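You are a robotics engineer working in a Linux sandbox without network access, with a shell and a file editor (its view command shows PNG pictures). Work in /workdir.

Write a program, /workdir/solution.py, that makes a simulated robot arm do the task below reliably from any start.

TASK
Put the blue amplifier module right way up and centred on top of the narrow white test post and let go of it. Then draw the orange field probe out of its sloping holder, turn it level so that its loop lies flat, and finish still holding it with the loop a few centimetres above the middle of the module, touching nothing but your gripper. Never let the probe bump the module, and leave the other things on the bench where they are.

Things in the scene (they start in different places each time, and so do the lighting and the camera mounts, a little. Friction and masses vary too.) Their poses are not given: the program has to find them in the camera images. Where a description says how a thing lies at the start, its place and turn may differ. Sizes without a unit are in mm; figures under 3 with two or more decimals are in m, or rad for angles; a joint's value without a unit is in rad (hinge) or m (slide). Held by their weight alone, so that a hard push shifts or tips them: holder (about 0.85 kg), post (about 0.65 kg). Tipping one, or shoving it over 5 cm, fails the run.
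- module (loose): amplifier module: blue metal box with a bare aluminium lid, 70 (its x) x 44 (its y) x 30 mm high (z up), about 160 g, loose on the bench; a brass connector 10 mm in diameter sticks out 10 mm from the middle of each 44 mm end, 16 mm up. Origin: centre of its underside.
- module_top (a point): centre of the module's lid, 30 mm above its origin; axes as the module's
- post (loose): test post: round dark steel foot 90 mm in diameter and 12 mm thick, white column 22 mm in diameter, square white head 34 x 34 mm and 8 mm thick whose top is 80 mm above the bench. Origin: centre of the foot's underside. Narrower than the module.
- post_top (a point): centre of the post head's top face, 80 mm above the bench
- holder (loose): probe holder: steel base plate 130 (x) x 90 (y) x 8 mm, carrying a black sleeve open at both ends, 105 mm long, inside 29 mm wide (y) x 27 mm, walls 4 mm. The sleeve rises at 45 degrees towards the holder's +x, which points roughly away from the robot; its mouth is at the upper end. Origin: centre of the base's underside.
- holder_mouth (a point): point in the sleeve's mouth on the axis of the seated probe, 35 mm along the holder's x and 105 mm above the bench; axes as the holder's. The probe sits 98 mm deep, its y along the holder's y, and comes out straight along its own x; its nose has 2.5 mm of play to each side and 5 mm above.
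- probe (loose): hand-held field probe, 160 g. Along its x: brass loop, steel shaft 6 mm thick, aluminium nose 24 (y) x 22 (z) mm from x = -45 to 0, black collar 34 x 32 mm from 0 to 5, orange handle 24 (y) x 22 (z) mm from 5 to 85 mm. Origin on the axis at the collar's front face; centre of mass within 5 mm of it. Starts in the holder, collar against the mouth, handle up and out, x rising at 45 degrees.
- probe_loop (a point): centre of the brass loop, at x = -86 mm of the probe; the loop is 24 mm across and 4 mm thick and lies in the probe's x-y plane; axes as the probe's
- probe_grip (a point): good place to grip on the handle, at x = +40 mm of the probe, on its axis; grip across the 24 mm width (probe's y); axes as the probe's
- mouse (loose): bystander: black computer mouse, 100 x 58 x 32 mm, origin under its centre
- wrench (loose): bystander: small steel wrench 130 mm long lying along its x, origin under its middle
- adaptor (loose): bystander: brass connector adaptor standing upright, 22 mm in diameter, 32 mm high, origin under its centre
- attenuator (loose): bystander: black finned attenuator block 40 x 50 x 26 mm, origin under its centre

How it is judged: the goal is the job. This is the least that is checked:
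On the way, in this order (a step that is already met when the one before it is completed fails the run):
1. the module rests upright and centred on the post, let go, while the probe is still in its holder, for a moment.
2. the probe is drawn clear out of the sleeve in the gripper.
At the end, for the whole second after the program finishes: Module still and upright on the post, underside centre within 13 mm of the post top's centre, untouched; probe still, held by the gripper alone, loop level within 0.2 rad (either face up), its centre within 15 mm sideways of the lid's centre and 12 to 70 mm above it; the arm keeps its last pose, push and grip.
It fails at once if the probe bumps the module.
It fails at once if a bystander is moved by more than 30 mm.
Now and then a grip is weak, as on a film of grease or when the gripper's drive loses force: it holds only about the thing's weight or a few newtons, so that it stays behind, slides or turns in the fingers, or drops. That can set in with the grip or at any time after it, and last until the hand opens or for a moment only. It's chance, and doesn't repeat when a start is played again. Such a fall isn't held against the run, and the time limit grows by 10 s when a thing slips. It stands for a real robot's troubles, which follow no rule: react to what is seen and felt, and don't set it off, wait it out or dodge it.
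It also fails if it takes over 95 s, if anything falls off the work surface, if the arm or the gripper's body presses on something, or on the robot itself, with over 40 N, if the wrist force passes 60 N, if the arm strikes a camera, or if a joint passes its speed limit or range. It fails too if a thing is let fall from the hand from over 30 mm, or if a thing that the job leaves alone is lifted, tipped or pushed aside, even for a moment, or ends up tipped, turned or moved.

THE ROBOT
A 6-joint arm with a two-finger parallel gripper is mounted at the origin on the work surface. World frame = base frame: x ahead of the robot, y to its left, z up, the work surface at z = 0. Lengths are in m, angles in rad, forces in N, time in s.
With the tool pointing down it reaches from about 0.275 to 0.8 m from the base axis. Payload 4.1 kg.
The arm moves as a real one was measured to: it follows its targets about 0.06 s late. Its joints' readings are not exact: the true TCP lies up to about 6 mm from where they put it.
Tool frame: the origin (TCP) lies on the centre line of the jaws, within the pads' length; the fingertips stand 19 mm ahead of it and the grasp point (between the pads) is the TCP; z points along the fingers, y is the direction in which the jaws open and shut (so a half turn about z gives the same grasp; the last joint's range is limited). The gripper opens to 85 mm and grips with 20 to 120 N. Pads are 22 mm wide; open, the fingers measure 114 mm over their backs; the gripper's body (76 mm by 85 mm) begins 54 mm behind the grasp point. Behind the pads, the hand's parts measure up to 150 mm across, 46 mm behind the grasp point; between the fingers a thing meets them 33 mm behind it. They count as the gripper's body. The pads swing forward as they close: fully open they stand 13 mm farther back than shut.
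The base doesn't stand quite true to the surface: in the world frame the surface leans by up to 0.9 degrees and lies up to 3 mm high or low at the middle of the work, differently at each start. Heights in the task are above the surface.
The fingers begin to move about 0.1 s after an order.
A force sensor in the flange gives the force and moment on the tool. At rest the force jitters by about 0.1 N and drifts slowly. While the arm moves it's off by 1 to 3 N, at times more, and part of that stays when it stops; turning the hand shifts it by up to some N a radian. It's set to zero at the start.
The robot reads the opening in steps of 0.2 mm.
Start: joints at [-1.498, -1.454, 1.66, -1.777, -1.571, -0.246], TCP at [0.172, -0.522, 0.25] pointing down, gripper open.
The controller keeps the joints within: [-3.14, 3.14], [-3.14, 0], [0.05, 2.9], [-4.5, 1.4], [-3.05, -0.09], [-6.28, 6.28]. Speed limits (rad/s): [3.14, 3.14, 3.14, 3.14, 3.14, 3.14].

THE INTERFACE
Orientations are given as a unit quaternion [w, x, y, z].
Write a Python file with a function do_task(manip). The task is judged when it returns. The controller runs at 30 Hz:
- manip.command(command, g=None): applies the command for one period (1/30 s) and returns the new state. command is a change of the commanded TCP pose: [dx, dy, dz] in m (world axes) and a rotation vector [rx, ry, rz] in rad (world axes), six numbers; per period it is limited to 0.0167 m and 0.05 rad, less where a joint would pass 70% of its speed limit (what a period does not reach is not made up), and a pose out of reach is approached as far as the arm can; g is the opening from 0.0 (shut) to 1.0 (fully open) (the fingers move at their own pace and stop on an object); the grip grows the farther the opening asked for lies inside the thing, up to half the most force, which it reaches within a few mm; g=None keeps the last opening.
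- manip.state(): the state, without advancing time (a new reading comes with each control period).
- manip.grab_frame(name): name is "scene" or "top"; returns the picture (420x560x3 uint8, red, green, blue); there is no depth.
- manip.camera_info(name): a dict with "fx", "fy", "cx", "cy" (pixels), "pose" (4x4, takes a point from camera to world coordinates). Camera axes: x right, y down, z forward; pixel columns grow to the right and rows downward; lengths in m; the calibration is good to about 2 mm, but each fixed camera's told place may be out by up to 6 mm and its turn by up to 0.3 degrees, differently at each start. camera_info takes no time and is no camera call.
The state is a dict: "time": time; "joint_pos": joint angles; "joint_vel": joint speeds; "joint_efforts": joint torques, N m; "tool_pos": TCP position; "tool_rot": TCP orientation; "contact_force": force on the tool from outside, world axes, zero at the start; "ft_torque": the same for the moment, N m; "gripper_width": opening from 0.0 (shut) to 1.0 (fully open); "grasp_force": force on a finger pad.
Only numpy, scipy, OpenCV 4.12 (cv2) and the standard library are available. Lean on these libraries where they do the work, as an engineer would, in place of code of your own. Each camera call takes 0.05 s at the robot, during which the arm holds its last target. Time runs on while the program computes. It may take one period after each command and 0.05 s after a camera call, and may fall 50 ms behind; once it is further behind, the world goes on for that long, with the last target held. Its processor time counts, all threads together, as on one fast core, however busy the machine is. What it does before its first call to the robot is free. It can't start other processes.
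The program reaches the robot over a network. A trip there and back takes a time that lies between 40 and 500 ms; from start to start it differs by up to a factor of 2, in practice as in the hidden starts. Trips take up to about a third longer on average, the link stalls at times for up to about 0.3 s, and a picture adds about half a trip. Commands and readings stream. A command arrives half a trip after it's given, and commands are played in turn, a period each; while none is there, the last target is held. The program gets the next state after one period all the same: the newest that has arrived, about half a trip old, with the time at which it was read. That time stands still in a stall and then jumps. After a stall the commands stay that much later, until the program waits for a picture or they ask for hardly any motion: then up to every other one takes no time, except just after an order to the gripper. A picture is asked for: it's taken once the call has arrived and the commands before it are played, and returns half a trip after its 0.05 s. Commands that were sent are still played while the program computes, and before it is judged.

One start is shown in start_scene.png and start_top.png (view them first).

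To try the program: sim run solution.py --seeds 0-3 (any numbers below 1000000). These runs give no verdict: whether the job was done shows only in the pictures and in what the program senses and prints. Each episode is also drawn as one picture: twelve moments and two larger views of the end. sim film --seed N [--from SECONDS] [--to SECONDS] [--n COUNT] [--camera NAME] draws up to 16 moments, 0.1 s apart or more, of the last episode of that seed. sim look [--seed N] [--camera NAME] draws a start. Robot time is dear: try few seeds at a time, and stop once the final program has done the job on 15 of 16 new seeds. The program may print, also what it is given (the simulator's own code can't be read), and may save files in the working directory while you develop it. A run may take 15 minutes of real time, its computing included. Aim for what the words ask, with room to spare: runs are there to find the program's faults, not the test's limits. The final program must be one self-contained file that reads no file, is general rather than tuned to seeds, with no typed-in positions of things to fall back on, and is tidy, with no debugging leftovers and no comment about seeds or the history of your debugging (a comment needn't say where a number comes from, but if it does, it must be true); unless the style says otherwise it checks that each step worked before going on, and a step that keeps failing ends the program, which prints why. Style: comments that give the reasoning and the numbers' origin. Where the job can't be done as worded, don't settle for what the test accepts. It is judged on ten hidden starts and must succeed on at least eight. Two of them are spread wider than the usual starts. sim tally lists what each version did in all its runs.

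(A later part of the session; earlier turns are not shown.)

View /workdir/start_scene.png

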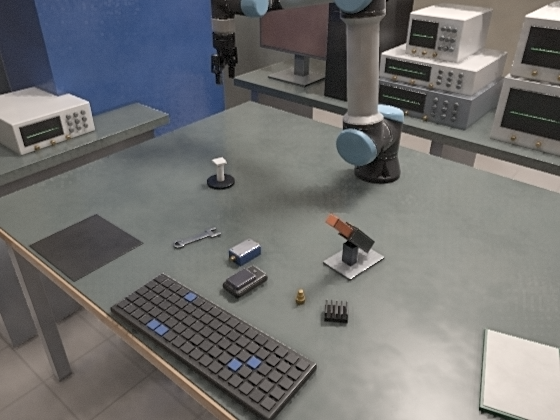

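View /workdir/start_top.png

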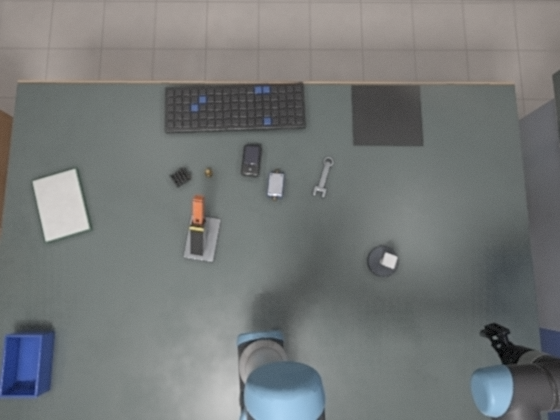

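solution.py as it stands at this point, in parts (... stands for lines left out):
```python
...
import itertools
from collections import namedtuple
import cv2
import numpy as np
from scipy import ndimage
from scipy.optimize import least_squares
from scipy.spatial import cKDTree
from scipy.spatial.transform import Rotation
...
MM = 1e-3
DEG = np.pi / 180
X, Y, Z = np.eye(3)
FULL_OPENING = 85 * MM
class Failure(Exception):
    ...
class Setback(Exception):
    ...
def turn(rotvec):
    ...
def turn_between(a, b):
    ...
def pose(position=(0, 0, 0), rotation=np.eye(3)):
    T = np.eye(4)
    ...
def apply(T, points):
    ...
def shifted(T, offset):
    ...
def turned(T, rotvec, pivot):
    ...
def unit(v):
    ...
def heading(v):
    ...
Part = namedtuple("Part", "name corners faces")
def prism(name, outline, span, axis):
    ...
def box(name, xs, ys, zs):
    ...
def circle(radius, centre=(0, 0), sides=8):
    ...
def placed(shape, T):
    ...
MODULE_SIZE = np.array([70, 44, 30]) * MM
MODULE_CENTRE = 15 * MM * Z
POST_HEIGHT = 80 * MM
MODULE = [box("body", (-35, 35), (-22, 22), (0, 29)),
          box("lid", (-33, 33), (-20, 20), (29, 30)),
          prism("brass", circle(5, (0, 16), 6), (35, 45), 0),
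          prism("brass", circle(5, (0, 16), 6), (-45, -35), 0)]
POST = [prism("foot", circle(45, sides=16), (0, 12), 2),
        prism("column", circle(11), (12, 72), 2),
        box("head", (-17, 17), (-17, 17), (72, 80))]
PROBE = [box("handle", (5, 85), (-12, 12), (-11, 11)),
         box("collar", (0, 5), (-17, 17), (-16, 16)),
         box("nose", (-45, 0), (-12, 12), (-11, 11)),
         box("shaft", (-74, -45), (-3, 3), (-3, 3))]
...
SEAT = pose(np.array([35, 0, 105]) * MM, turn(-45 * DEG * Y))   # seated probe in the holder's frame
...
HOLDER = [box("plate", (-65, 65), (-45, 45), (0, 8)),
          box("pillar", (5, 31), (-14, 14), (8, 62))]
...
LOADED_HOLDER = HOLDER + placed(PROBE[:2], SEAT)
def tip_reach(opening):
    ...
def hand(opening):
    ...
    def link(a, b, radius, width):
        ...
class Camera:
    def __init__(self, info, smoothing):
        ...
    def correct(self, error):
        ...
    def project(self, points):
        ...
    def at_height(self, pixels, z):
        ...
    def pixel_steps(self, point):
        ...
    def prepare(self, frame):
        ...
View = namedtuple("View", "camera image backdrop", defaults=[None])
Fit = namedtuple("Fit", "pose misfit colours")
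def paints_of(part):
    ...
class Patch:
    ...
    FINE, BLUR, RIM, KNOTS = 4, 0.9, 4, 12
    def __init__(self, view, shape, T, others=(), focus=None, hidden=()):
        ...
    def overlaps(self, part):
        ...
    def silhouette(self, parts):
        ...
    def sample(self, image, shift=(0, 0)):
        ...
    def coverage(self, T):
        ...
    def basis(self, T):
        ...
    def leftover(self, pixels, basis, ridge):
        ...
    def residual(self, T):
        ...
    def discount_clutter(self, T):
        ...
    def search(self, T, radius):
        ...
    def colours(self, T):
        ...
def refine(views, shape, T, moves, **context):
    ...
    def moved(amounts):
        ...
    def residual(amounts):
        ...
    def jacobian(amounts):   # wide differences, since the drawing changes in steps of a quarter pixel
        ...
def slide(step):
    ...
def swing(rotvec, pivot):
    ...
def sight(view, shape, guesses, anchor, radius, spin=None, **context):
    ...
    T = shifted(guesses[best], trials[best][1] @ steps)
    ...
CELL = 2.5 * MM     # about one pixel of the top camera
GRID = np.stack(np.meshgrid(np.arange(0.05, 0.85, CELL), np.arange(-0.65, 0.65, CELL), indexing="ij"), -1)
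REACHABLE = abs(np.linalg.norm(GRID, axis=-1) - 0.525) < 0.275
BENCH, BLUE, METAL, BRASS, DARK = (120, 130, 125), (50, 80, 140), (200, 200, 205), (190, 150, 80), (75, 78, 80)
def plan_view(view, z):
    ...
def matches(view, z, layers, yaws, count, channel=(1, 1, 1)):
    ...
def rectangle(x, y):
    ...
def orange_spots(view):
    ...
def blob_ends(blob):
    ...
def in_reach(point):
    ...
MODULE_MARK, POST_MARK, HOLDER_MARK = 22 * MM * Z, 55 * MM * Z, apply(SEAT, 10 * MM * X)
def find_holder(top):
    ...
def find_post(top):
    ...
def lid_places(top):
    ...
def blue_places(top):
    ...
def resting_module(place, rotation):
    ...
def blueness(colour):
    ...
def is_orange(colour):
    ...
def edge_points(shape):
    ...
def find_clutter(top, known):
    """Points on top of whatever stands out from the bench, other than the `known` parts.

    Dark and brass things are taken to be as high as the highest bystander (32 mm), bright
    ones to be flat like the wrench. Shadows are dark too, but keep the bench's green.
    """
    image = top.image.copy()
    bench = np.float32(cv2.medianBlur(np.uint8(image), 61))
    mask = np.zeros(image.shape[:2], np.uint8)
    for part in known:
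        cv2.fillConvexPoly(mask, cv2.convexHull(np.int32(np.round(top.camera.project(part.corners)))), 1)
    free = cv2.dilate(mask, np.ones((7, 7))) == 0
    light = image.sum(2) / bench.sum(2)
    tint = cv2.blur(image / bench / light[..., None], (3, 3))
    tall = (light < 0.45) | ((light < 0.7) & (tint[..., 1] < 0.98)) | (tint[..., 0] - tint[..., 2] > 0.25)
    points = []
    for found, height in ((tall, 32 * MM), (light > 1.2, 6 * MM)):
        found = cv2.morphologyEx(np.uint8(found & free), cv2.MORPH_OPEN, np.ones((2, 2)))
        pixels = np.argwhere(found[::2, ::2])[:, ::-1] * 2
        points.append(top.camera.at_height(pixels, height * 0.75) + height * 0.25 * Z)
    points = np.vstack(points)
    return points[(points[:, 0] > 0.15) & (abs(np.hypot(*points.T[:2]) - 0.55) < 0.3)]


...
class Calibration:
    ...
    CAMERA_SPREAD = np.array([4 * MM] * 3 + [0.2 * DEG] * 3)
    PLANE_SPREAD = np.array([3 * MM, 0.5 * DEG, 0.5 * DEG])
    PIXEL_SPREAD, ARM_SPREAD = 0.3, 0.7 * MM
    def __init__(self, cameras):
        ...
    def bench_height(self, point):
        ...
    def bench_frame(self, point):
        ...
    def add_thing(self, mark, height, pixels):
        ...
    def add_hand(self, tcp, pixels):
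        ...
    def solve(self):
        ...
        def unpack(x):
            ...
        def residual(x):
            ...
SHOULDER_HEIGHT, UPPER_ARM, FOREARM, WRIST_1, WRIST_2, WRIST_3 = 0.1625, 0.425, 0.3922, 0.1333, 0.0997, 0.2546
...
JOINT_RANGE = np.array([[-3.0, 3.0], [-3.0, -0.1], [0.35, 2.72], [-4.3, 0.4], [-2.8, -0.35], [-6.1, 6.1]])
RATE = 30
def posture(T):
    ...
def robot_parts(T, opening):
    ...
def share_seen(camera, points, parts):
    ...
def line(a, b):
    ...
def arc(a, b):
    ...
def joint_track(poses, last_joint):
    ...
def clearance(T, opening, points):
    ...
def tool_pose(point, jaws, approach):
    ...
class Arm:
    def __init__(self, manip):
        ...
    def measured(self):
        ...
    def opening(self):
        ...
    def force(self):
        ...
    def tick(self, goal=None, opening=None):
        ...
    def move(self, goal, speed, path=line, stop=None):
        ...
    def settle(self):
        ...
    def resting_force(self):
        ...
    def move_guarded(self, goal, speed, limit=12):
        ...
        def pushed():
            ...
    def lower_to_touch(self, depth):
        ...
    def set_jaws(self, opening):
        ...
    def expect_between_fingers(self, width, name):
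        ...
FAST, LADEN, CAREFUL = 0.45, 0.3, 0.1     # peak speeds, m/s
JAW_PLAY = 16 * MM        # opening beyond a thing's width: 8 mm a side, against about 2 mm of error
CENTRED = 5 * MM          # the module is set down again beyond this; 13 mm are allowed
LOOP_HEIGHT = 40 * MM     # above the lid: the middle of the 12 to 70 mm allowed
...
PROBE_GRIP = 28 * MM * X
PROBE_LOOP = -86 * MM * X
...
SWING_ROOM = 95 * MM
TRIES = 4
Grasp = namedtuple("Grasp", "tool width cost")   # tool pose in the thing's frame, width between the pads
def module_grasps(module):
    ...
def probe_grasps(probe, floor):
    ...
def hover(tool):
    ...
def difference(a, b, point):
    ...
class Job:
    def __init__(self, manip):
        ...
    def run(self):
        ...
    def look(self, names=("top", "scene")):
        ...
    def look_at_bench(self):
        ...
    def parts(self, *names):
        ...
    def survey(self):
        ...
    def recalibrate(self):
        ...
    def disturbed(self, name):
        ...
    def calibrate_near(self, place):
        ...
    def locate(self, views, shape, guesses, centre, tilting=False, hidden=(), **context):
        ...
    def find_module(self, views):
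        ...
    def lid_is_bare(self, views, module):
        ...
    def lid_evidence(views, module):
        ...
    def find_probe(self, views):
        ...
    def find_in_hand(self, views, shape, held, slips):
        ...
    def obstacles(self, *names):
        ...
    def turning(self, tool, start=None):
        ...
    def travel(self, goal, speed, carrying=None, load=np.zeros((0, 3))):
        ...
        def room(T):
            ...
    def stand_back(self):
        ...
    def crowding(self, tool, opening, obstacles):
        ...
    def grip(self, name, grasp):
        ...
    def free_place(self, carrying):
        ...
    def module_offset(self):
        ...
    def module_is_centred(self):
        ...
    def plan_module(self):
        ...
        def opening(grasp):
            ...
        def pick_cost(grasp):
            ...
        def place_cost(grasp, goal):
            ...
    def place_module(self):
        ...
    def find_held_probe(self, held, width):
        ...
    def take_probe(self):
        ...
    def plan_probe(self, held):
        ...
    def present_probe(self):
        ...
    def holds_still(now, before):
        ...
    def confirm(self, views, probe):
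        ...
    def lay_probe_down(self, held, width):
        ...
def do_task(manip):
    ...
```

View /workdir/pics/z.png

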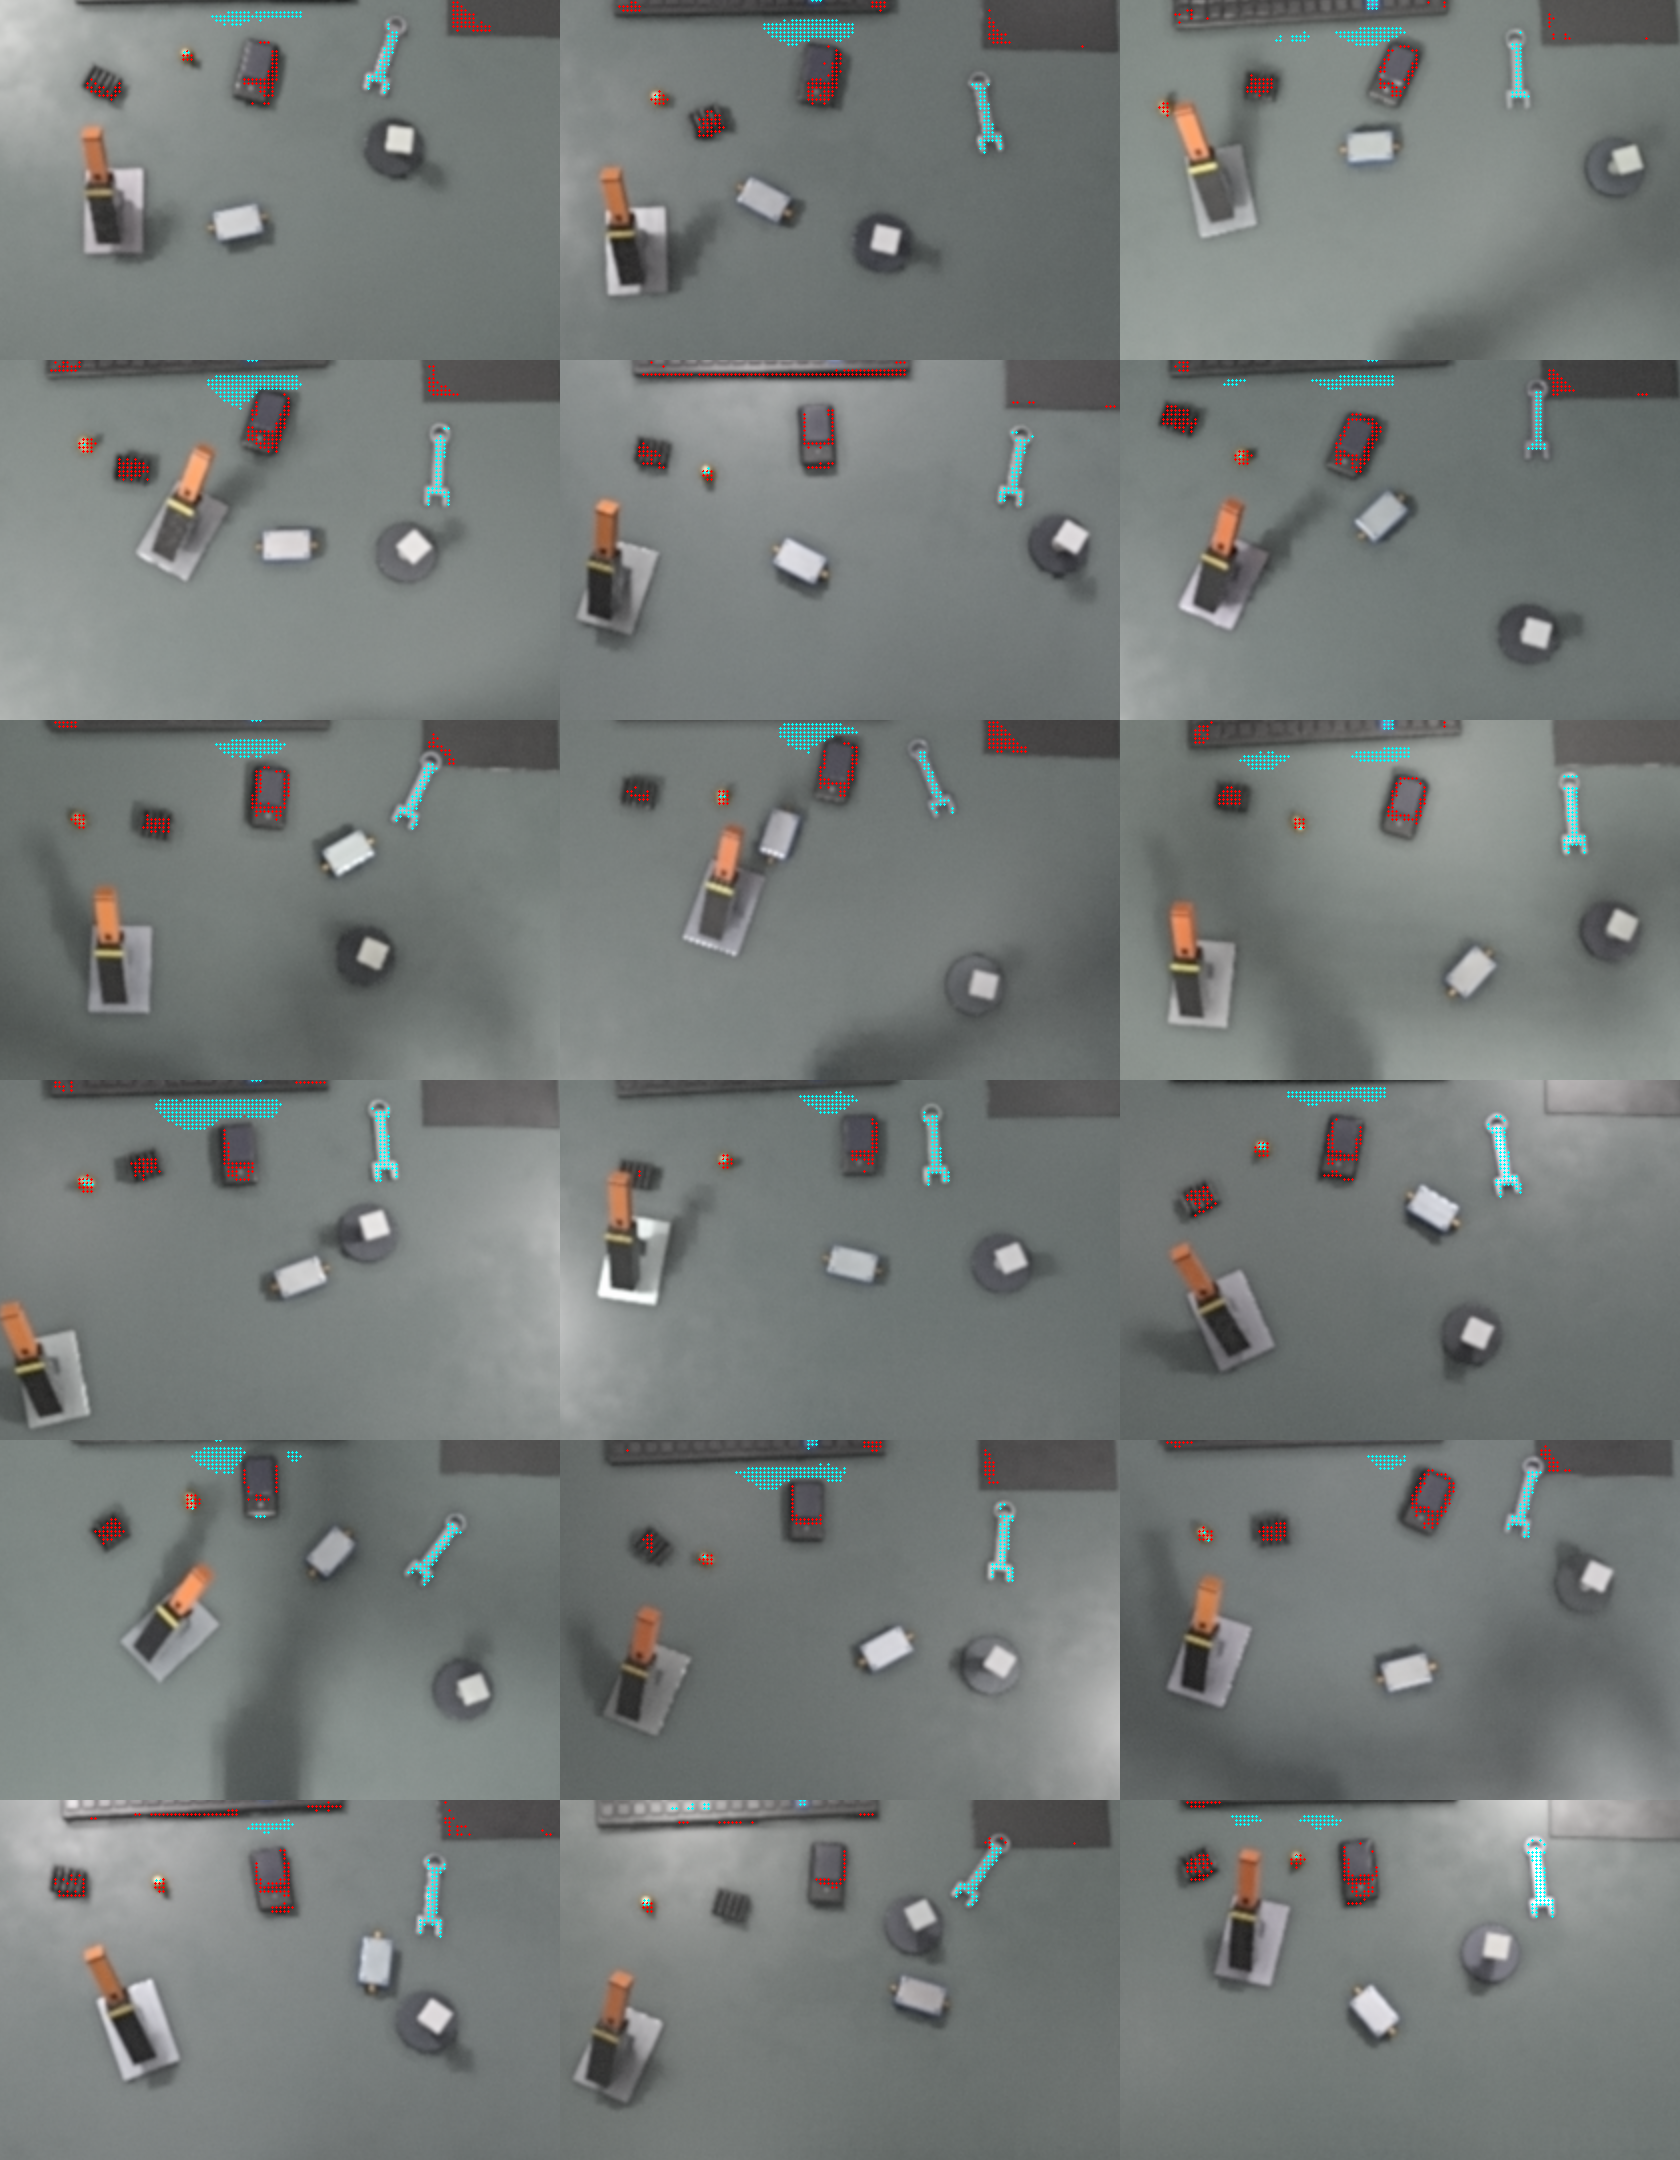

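```bash
cd /workdir; sed -i 's/tall = (light < 0.45) | ((light < 0.7) & (tint\[..., 1\] < 0.98))/tall = (light < 0.55) | ((light < 0.75) \& (tint[..., 1] < 0.99))/; s/medianBlur(np.uint8(image), 61)/medianBlur(np.uint8(image), 101)/' solution.py; cat solution.py tail.py > dev.py; time sim run dev.py --seeds 0-2
```

```text
seed 0: ran (43.83 s, 6.14 s of it while the program computed)
  peaks (forces smoothed over 0.04 s; joint_speed as a share of its limit): {'wrist_N': 19.22, 'joint_speed': 0.44}
  printed:
      [1.1] survey cpu3.3 {'holder': [537.8, 100.3, 5.5, np.float64(-29.4)], 'post': [499.4, -235.8, 0.3, np.float64(41.8)], 'probe': [567.8, 81.5, 110.3, np.float64(-30.2)], 'module': [510.1, -55.4, 3.0, np.float64(91.2)]}
      [6.4] calibrate_near cpu0.7 ([604.7, -145.6, 240.0, np.float64(-13.5)], 'res', 1.9, {'holder': [541.5, 104.6, 6.1, np.float64(-29.4)], 'post': [503.1, -231.0, 0.4, np.float64(41.8)], 'module': [513.9, -50.9, 3.4, np.float64(91.2)]})
      [6.4] plan_module cpu0.5 (0.0, 0)
      [12.5] grip cpu0.2 ('module', 42.5, 63.2)
      [15.8] find_in_hand cpu0.1 (1, 0.06, array([1.6, 0.4, 2.3]), np.float64(1.5), 62.3)
      touch True at 2.2
      [23.5] calibrate_near cpu2.7 ([538.7, 215.7, 160.0, np.float64(21.8)], 'res', 1.7, {'holder': [540.2, 104.7, 4.6, np.float64(-29.4)], 'post': [502.2, -231.4, -0.6, np.float64(41.8)], 'module': [502.8, -232.3, 80.4, np.float64(116.8)]})
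      [23.5] find_module cpu0.4 ([501.9, -232.2, 79.6, np.float64(115.6)], np.float64(1.0), array([0.1, 0.4, 0.2]))
      [28.8] grip cpu0.2 ('probe', 23.0, 61.9)
      [33.2] find_in_hand cpu0.2 (1, 0.21, array([-1.1, -0. ,  1.5]), np.float64(0.2), 61.5)
      [33.2] plan_probe cpu0.2 [567.5, -288.5, 149.5, np.float64(-40.0)]
      [36.6] find_in_hand cpu0.7 (1, 0.26, array([-1.1, -0.4,  1.1]), np.float64(0.1), 61.4)
      [36.6] find_in_hand cpu1.6 (44, 0.26, array([-1.1, -0.4,  1.1]), np.float64(0.1), 61.4)
      [39.9] find_in_hand cpu0.4 (1, 0.35, array([-0.6, -0.7, -0.4]), np.float64(0.0), 61.4)
      [39.9] find_in_hand cpu1.4 (44, 0.35, array([-0.6, -0.7, -0.4]), np.float64(0.0), 61.4)
    done: module 0.4 mm off the post's centre; loop 0.4 mm off the lid's centre, 40 mm above it, 0.00 rad off level
      holder moved [-0.8  0.3 -0.4] 0.6
       /workdir/d3/r7250.pkl
seed 1: ran (45.45 s, 3.34 s of it while the program computed)
  peaks (forces smoothed over 0.04 s; joint_speed as a share of its limit): {'wrist_N': 8.64, 'joint_speed': 0.55}
  printed:
      [1.1] survey cpu3.8 {'holder': [519.1, 242.7, -0.4, np.float64(11.5)], 'post': [540.9, -364.8, -0.9, np.float64(13.6)], 'probe': [553.5, 249.6, 104.6, np.float64(11.4)], 'module': [578.0, 12.1, -0.6, np.float64(93.0)]}
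      [6.5] calibrate_near cpu0.7 ([559.4, -176.3, 160.0, np.float64(-17.5)], 'res', 0.9, {'holder': [521.9, 240.4, -0.0, np.float64(11.5)], 'post': [543.8, -367.4, -0.5, np.float64(13.6)], 'module': [580.9, 9.7, -0.2, np.float64(93.0)]})
      [6.5] plan_module cpu0.4 (0.0, 0)
      [12.6] grip cpu0.2 ('module', 42.5, 62.7)
      [17.2] find_in_hand cpu0.1 (1, 0.09, array([-0.8, -0.4,  2.8]), np.float64(0.0), 36.1)
      touch True at 1.8
      [25.6] calibrate_near cpu3.6 ([575.6, 391.2, 160.0, np.float64(34.2)], 'res', 1.3, {'holder': [519.6, 242.2, -0.8, np.float64(11.5)], 'post': [543.6, -367.3, -1.0, np.float64(13.6)], 'module': [543.9, -367.5, 79.5, np.float64(133.6)]})
      [25.6] find_module cpu0.4 ([542.9, -365.1, 78.7, np.float64(133.2)], np.float64(1.0), array([-0.8,  2.2, -0.3]))
      [30.5] grip cpu0.3 ('probe', 23.0, 62.1)
      [34.8] find_in_hand cpu0.3 (1, 0.21, array([-0.6,  1.7, -0.1]), np.float64(-1.4), 61.5)
      [34.8] plan_probe cpu0.4 [623.7, -394.5, 148.7, np.float64(-20.0)]
      [40.1] find_in_hand cpu0.5 (1, 0.24, array([ 0.2, -0.4,  3.6]), np.float64(1.9), 61.4)
      [42.5] find_in_hand cpu0.3 (1, 0.24, array([ 0.4, -1.2, -1.8]), np.float64(-0.8), 61.4)
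    done: module 2.4 mm off the post's centre; loop 1.3 mm off the lid's centre, 43 mm above it, 0.01 rad off level
      holder moved [ 0.2 -0.3 -0.9] 0.7
       /workdir/d3/r7254.pkl
seed 2: stopped at 95.01 s: out of time (95.01 s, 9.46 s of it while the program computed)
  peaks (forces smoothed over 0.04 s; joint_speed as a share of its limit): {'wrist_N': 15.85, 'joint_speed': 0.56}
  printed:
      [1.1] survey cpu3.9 {'holder': [412.5, 261.6, 2.3, np.float64(4.9)], 'post': [430.1, -108.7, -2.1, np.float64(77.5)], 'probe': [447.2, 263.3, 107.4, np.float64(4.3)], 'module': [492.6, 72.6, 0.2, np.float64(62.7)]}
      [6.1] calibrate_near cpu0.7 ([561.4, -158.1, 160.0, np.float64(-15.7)], 'res', 1.3, {'holder': [413.0, 262.3, 3.5, np.float64(4.9)], 'post': [430.6, -107.5, -0.6, np.float64(77.5)], 'module': [493.0, 73.5, 1.5, np.float64(62.7)]})
      [6.1] plan_module cpu0.4 (0.0, 0)
      [12.0] grip cpu0.2 ('module', 42.5, 63.3)
      [15.6] find_in_hand cpu0.1 (1, 0.18, array([-6.6, -1.1,  2.5]), np.float64(-2.6), 62.6)
    the module has slipped by 6 mm and 3 degrees; allowing for it
      touch True at -1.2
      [24.9] calibrate_near cpu1.8 ([417.3, 405.6, 160.0, np.float64(44.2)], 'res', 1.3, {'holder': [410.8, 263.6, 2.8, np.float64(4.9)], 'post': [429.4, -107.2, -1.2, np.float64(77.5)], 'module': [430.4, -108.4, 79.4, np.float64(122.5)]})
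      [24.9] find_module cpu0.4 ([430.9, -104.7, 77.8, np.float64(120.9)], np.float64(1.0), array([ 1.6,  3.3, -0.9]))
      [29.8] grip cpu0.2 ('probe', 23.0, 61.9)
      [34.1] find_in_hand cpu0.1 (1, 0.24, array([ 1. ,  0.1, -0.1]), np.float64(-0.6), 61.4)
      [34.1] plan_probe cpu0.2 [496.6, -160.8, 147.8, np.float64(-40.0)]
      [38.1] find_in_hand cpu0.2 (1, 0.25, array([-2.7,  0.4,  2.5]), np.float64(1.8), 61.4)
      [38.1] find_in_hand cpu0.7 (44, 0.25, array([-2.7,  0.4,  2.5]), np.float64(1.8), 61.4)
      [40.7] find_in_hand cpu0.2 (1, 0.55, array([-0.8,  0.7,  1.1]), np.float64(-0.7), 61.3)
      [40.7] find_in_hand cpu0.9 (44, 0.55, array([-0.8,  0.7,  1.1]), np.float64(-0.7), 61.3)
      [45.0] find_in_hand cpu0.5 (1, 0.5, array([-1.3, -0.3, -0.1]), np.float64(-1.1), 61.4)
      [45.0] find_in_hand cpu1.0 (44, 0.48, array([30.6, -0. , 34.7]), np.float64(68.4), 61.4)
      [49.5] lay_probe_down cpu1.8 
    50 s: the probe would not stay level in the fingers
      [53.2] find_probe cpu4.8 (False, [440.7, -332.8, 8.6, np.float64(-41.8)], array([ 0.12, -0.05,  0.99]))
      [53.2] find_module cpu0.4 ([430.9, -104.6, 78.0, np.float64(120.8)], np.float64(1.0), array([ 1.6,  3.5, -0.8]))
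      [59.8] grip cpu0.2 ('probe', 22.7, 60.9)
      [61.5] plan_probe cpu0.2 [473.7, -179.8, 148.0, np.float64(-60.0)]
      [63.6] find_in_hand cpu0.3 (1, 0.64, array([ 1.5,  0.3, -0.8]), np.float64(0.2), 59.9)
      [63.6] find_in_hand cpu0.7 (44, 0.46, array([24.9,  1.9, 20.3]), np.float64(74.7), 59.9)
      [66.6] find_in_hand cpu0.2 (1, 0.25, array([1.1, 0.8, 0. ]), np.float64(0.9), 59.9)
      [66.6] find_in_hand cpu0.6 (44, 0.25, array([1.1, 0.8, 0. ]), np.float64(0.9), 59.9)
      [70.7] lay_probe_down cpu1.0 
    71 s: the probe would not stay level in the fingers
      [74.2] find_probe cpu2.4 (False, [377.3, -262.9, 10.0, np.float64(-42.7)], array([ 0.04, -0.06,  1.  ]))
      [74.2] find_module cpu0.4 ([431.1, -104.7, 78.1, np.float64(120.7)], np.float64(1.0), array([ 1.8,  3.4, -0.7]))
      [80.9] grip cpu0.2 ('probe', 22.7, 60.6)
      [82.5] plan_probe cpu0.2 [473.9, -179.9, 148.1, np.float64(-60.0)]
      [84.6] find_in_hand cpu0.3 (1, 0.65, array([1.3, 1.5, 0.5]), np.float64(-2.9), 59.2)
      [84.6] find_in_hand cpu0.8 (44, 0.48, array([29.1,  0.2, 18. ]), np.float64(77.5), 59.2)
      [87.5] find_in_hand cpu0.1 (1, 0.19, array([-0.5,  0.3,  0.2]), np.float64(-1.2), 59.2)
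      [91.1] lay_probe_down cpu0.3 
    91 s: the probe would not stay level in the fingers
      [94.8] find_probe cpu3.2 (False, [375.2, -260.7, 10.3, np.float64(-43.2)], array([ 0.15, -0.02,  0.99]))
      [94.8] find_module cpu0.4 ([431.3, -104.8, 78.1, np.float64(120.7)], np.float64(1.0), array([ 2. ,  3.3, -0.6]))
       /workdir/d3/r7252.pkl
seed 0 drawn, picture: /workdir/pics/film_29_0.png
seed 1 drawn, picture: /workdir/pics/film_29_1.png
seed 2 drawn, picture: /workdir/pics/film_29_2.png
3 run

real	2m42.015s
user	0m0.040s
sys	0m0.020s
```

View /workdir/pics/film_29_0.png

```bash
cd /workdir; cat > rep.py <<'E'
from solution import *
import pickle,sys
def load(f):
    d=pickle.load(open(f,'rb'));C={}
    for k in('top','scene'):
        C[k]=Camera(d['info'][k],1);C[k].position,C[k].rotation=d['cams'][k]
    return d,C
def overlay(cam,img, parts, centre, half=50, k=4):
    c=np.round(cam.project(centre)).astype(int)
    im=cv2.resize(cv2.getRectSubPix(np.uint8(img),(2*half+1,)*2,tuple(map(float,c))),None,fx=k,fy=k,interpolation=cv2.INTER_CUBIC)
    for p in parts:
        uv=np.int32(((cam.project(p.corners)-c+half+.5)*k-.5)*16)
        for f in p.faces:
            if cv2.contourArea(uv[f],oriented=True)<0: cv2.polylines(im,[uv[f]],True,(0,255,0),1,cv2.LINE_AA,4)
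    return im
if __name__=='__main__':
    d,C=load(sys.argv[1]);out=[]
    for i in map(int,sys.argv[2:]):
        t,T,o,ims=d['shots'][i];print(i,t)
        out.append(np.vstack([overlay(C[k],im,[],T[:3,3],55) for k,im in zip(('top','scene') if len(ims)>1 else ('scene','scene'),ims*2)]))
    while len(out)%4: out.append(0*out[0])
    cv2.imwrite('pics/z.png',np.vstack([np.hstack(out[i:i+4]) for i in range(0,len(out),4)])[...,::-1])
E
python3 rep.py d3/r7252.pkl 2 3 4 5 6 7 9 10; python3 - <<'E'
from rep import *
np.set_printoptions(suppress=True,linewidth=200)
for f,rs in(('7250',[(11.3,12.6),(16.3,19.5),(27.5,32.5)]),('7254',[(12,20)]),('7252',[(11,20)])):
    d,C=load(f'd3/r{f}.pkl')
    for a,b in rs:
        print(f)
        for T,s in [x for x in d['log'] if a<x[1]['time']<b][::3 if f=='7250' else 7]: print(round(s['time'],2),round(T[2,3]*1e3,1),round(s['tool_pos'][2]*1e3,1),s['contact_force'].round(1),round(s['gripper_width']*85,1),round(s['grasp_force'],1))
E
```

View /workdir/pics/z.png

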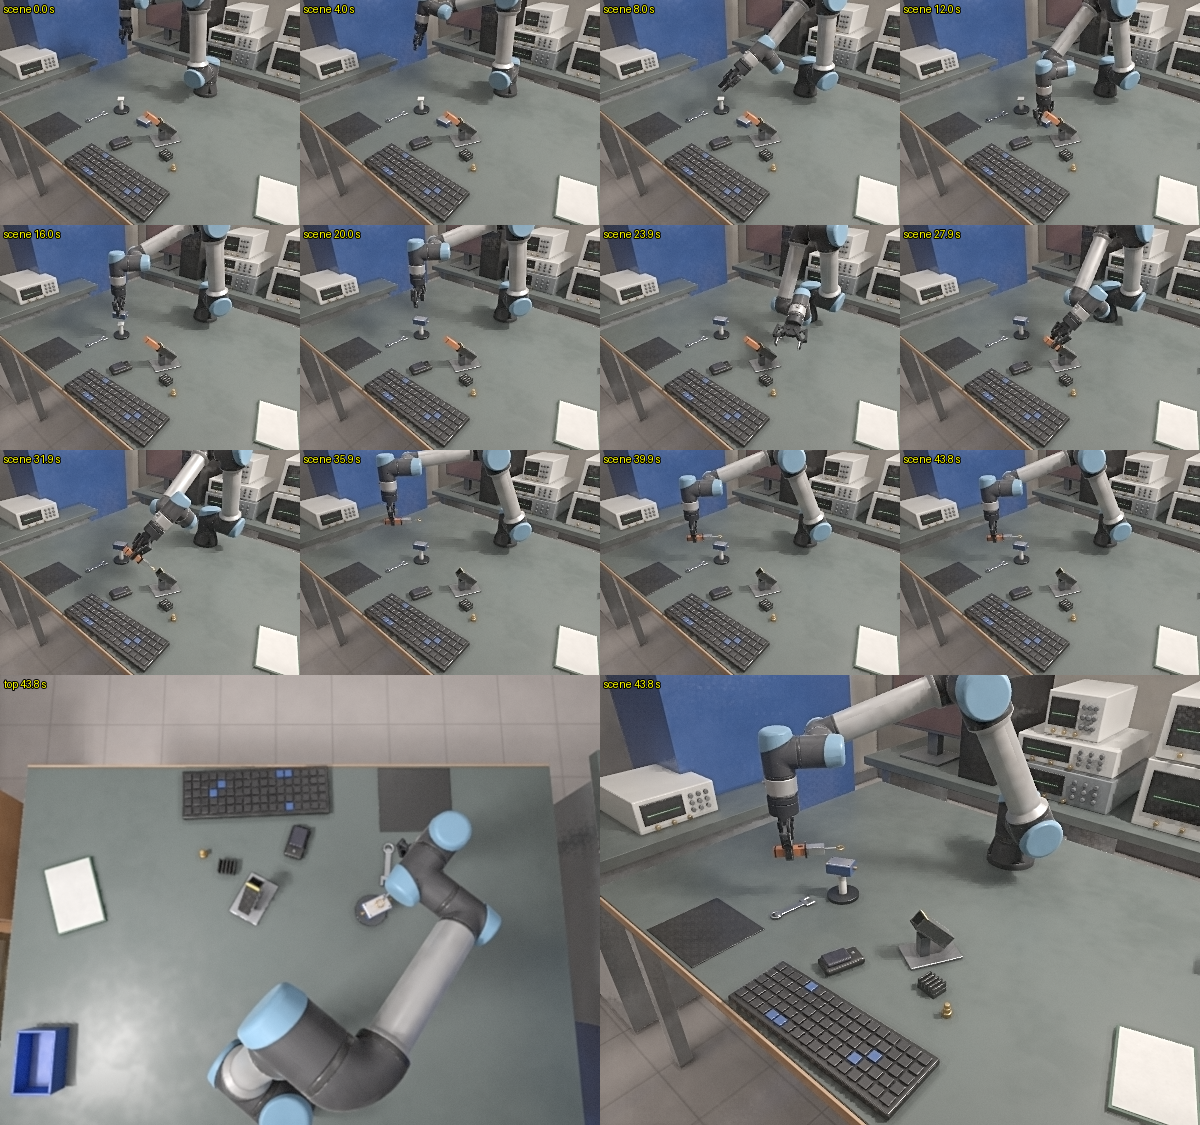

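```text
7250
11.31 31.6 52.4 [ 1.5 -0.9  0.2] 60.0 0.0
11.38 29.7 46.8 [ 1.4 -0.7  0.2] 60.0 0.0
11.51 29.3 39.0 [ 1.8 -0.5 -0.6] 60.0 0.0
11.55 29.3 36.9 [ 1.7 -0.3  0. ] 60.0 0.0
11.69 29.3 31.5 [ 1.6 -0.9  0.5] 60.0 0.0
11.8 29.3 29.6 [ 2.1 -0.5  0.1] 60.0 0.0
11.9 29.3 29.3 [ 2.1 -0.6 -0. ] 60.0 0.0
11.99 29.3 29.3 [ 2.1 -0.4  0.2] 60.0 0.0
12.07 29.3 29.3 [ 2.  -0.4  0.1] 60.0 0.0
12.16 29.3 29.3 [ 1.9 -0.3  0.1] 60.0 0.0
12.29 29.3 29.3 [ 1.9 -0.6  0. ] 48.2 0.0
12.38 29.3 29.7 [ 2.3 -0.5  4.8] 42.5 63.1
12.49 29.5 29.7 [ 2.2 -0.4  5.2] 42.5 63.2
7250
16.32 127.0 139.9 [-1.1  0.3 -1.3] 42.5 62.3
16.4 122.4 133.8 [-1.8 -0.2 -2.4] 42.5 62.3
16.51 117.5 130.9 [-0.8  0.5 -2. ] 42.5 62.3
16.62 113.4 129.9 [-1.   0.2 -1.5] 42.5 62.3
16.69 110.8 127.7 [-1.7  0.7 -1.5] 42.5 62.3
16.78 110.3 123.8 [-1.2  0.2 -1.7] 42.5 62.3
16.88 110.3 119.3 [-0.7  0.1 -1.3] 42.5 62.3
17.01 110.3 113.4 [-0.9 -0.3 -1.6] 42.5 62.3
17.09 110.3 111.0 [-0.9  0.3 -1.3] 42.5 62.3
17.21 110.3 110.0 [-1.   0.3 -1.8] 42.5 62.3
17.32 110.3 110.1 [-1.   0.1 -1.7] 42.5 62.3
17.41 109.8 110.1 [-0.9  0.2 -1.8] 42.5 62.3
17.51 109.4 110.1 [-1.1 -0.  -1.7] 42.5 62.3
17.62 108.9 110.1 [-1.1  0.1 -1.8] 42.5 62.3
17.71 108.5 110.0 [-1.4  0.1 -1.7] 42.5 62.3
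17.79 108.0 109.7 [-1.3  0.3 -1.6] 42.5 62.3
17.92 107.6 109.1 [-1.1  0.6 -1.6] 42.5 62.3
18.02 107.1 108.7 [-1.3  0.4 -1.7] 42.5 62.3
18.09 108.5 108.5 [-1.9  0.8  3. ] 42.5 62.7
18.22 108.5 108.4 [-3.   1.5  9.3] 42.5 63.6
18.29 108.5 108.3 [-3.5  2.2 13.2] 42.5 64.1
18.4 108.5 108.2 [-4.5  2.8 19. ] 42.5 64.8
18.5 108.5 108.6 [-1.3  0.1 -1.4] 42.5 62.3
18.59 108.5 108.5 [-1.1  0.3  0.7] 47.2 0.0
18.69 108.9 108.5 [-1.1  0.1  0.3] 59.7 0.0
18.82 114.8 108.5 [-1.1  0.3  0.3] 60.0 0.0
18.89 126.4 108.5 [-0.9  0.3  0.4] 60.0 0.0
18.98 140.9 108.5 [-1.2  0.   0.2] 60.0 0.0
19.12 154.9 109.6 [-1.2  0.4 -0.3] 60.0 0.0
19.21 164.8 115.7 [-1.3  0.4 -0.5] 60.0 0.0
19.31 168.5 127.8 [-2.  -0.1 -0.8] 60.0 0.0
19.39 172.1 140.0 [-1.1  0.2 -0.6] 60.0 0.0
19.46 187.0 149.6 [-1.5  0.5  0.1] 60.0 0.0
7250
27.53 139.8 153.1 [-2.6 -1.6 -3.4] 40.1 0.0
27.66 139.8 145.9 [-2.9 -1.4 -3.9] 40.1 0.0
27.73 139.8 143.0 [-3.2 -1.7 -4.2] 40.1 0.0
27.82 139.8 140.5 [-2.8 -1.7 -3.8] 40.1 0.0
27.9 139.8 139.7 [-3.1 -1.7 -3.8] 40.1 0.0
28.04 139.8 139.7 [-3.2 -1.5 -3.5] 40.1 0.0
28.16 139.8 139.8 [-3.2 -1.5 -3.7] 40.1 0.0
28.24 139.8 139.8 [-3.2 -1.5 -3.6] 40.1 0.0
28.36 139.8 139.8 [-3.  -1.4 -3.6] 35.4 0.0
28.42 139.8 139.8 [-2.1  0.7 -3. ] 26.8 0.4
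28.42 139.8 139.8 [-2.1  0.7 -3. ] 26.8 0.4
28.42 139.8 139.8 [-2.1  0.7 -3. ] 26.8 0.4
28.73 139.8 139.9 [-4.6 -1.1 -2.1] 23.0 61.9
28.85 140.2 139.9 [-4.4 -1.1 -2.2] 23.0 61.9
28.96 141.8 139.9 [-4.5 -1.  -2.3] 23.0 61.9
29.0 143.2 139.9 [-4.3 -1.1 -2.1] 23.0 61.9
29.12 143.3 139.9 [-4.4 -1.1 -2.2] 23.0 61.9
29.25 143.3 140.4 [-3.4 -1.5 -5.8] 23.0 61.6
29.34 143.3 141.9 [-3.  -1.3 -5.2] 23.0 61.5
29.42 143.3 142.9 [-2.8 -1.8 -5.2] 23.0 61.5
29.54 143.3 143.1 [-3.1 -1.4 -5.8] 23.0 61.5
29.62 143.3 143.1 [-3.2 -1.6 -5.9] 23.0 61.5
29.75 143.9 143.1 [-2.8 -1.5 -5.9] 23.0 61.5
29.83 145.6 143.1 [-3.1 -1.7 -6. ] 23.0 61.5
29.95 148.4 143.1 [-3.  -1.7 -6. ] 23.0 61.5
30.05 152.2 143.1 [-3.  -1.4 -6.1] 23.0 61.5
30.14 156.9 143.8 [-3.2 -1.5 -5.4] 23.0 61.5
30.15 162.5 144.0 [-3.4 -1.6 -5.6] 23.0 61.5
30.34 168.6 148.8 [-2.8 -1.5 -6.3] 23.0 61.5
30.42 175.2 150.7 [-2.3 -1.9 -5.2] 23.0 61.5
30.55 182.1 151.4 [-3.6 -1.8 -6.6] 23.0 61.5
30.65 189.1 155.9 [-3.5 -1.6 -6. ] 23.0 61.5
30.74 196.0 160.9 [-3.9 -0.7 -5.7] 23.0 61.5
30.8 202.6 164.4 [-3.3 -1.4 -5.8] 23.0 61.5
30.95 208.7 174.0 [-3.4 -1.7 -4.8] 23.0 61.5
31.05 214.2 180.9 [-3.2 -1.4 -6.1] 23.0 61.5
31.12 218.9 186.1 [-3.  -1.8 -5.6] 23.0 61.5
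31.25 222.8 194.8 [-2.4 -1.3 -6.4] 23.0 61.5
31.3 225.6 198.1 [-2.9 -0.9 -5.9] 23.0 61.5
31.43 227.3 206.6 [-3.2 -2.3 -5.1] 23.0 61.5
31.55 227.9 213.2 [-2.9 -1.8 -5.2] 23.0 61.5
31.65 227.9 218.1 [-2.8 -1.6 -5.4] 23.0 61.5
31.74 227.9 221.8 [-3.  -1.2 -5.2] 23.0 61.5
31.82 227.9 224.1 [-2.4 -1.6 -5.2] 23.0 61.5
31.82 227.9 224.1 [-2.4 -1.6 -5.2] 23.0 61.5
32.06 227.9 227.7 [-2.9 -1.4 -5.3] 23.0 61.5
32.16 227.9 227.6 [-3.  -1.4 -5.4] 23.0 61.5
7254
12.01 25.7 25.6 [-0.8 -0.9  0.2] 60.0 0.0
12.25 25.7 25.7 [-0.7 -0.6  0.1] 60.0 0.0
12.46 25.7 25.7 [-3.3 -1.3  1.2] 44.5 0.7
12.7 27.4 26.0 [-1.2 -0.3  5.1] 42.5 62.8
12.94 43.9 25.9 [-0.9 -0.5  3.2] 43.2 36.1
13.18 73.3 29.7 [-1.2 -0.  -2.8] 43.2 35.5
13.4 107.1 48.4 [-0.9 -0.9 -2.6] 43.2 35.5
13.65 135.1 81.9 [-0.2 -0.4 -2.7] 43.2 35.5
13.88 149.2 115.1 [-0.4 -1.2 -1.8] 43.2 35.5
14.1 150.0 138.9 [-1.1 -0.3 -1.6] 43.2 35.5
14.34 150.0 149.9 [-1.3 -0.4 -1.6] 43.2 35.5
14.57 149.9 149.8 [-1.2 -0.4 -2.3] 43.2 35.5
14.81 149.5 149.8 [-1.   0.2 -2.4] 43.2 35.5
15.05 148.9 149.6 [-1.   0.7 -1.8] 43.2 35.5
15.26 148.2 149.2 [-0.6  1.1 -2.4] 43.2 35.5
15.52 147.4 148.4 [-0.3  1.4 -1.4] 43.2 35.5
15.74 146.6 147.7 [ 0.3  1.9 -3. ] 43.2 35.5
15.98 146.0 147.0 [ 1.   0.3 -1.8] 43.2 35.5
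16.22 145.6 146.2 [-0.   0.8 -2.5] 43.2 36.1
16.45 145.4 145.6 [ 1.4  1.5 -2.3] 43.0 36.1
17.19 145.0 145.2 [ 1.3  2.  -2.1] 43.0 36.1
17.44 130.9 145.2 [ 1.4  1.9 -1.9] 43.0 36.1
17.66 126.1 140.3 [ 0.9  1.7 -1.5] 43.0 36.1
17.91 115.1 129.9 [ 1.5  1.7 -1.7] 43.0 36.1
18.1 109.4 125.2 [ 1.9  1.6 -1.5] 43.0 36.1
18.38 109.4 112.2 [ 1.3  1.8 -1.7] 43.0 36.1
18.61 109.4 109.1 [ 1.3  1.7 -1.9] 43.0 36.1
18.82 108.5 109.2 [ 1.4  1.5 -1.7] 43.0 36.1
19.07 107.5 108.9 [ 1.3  1.4 -1.8] 43.0 36.1
19.32 106.4 107.9 [ 1.7  1.4 -1.8] 43.0 36.1
19.54 105.4 107.2 [1.1 1.5 1.7] 43.0 36.5
19.77 107.2 106.5 [1.5 1.6 3.6] 43.2 37.5
19.97 107.2 106.4 [ 1.1  1.9 -1.9] 43.0 37.5
Traceback (most recent call last):
  File "/workdir/rep.py", line 17, in <module>
    d,C=load(sys.argv[1]);out=[]
        ~~~~^^^^^^^^^^^^^
  File "/workdir/rep.py", line 4, in load
    d=pickle.load(open(f,'rb'));C={}
                  ~~~~^^^^^^^^
FileNotFoundError: [Errno 2] No such file or directory: 'd3/r7252.pkl'
Traceback (most recent call last):
  File "<stdin>", line 4, in <module>
  File "/workdir/rep.py", line 4, in load
    d=pickle.load(open(f,'rb'));C={}
                  ~~~~^^^^^^^^
FileNotFoundError: [Errno 2] No such file or directory: 'd3/r7252.pkl'
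```

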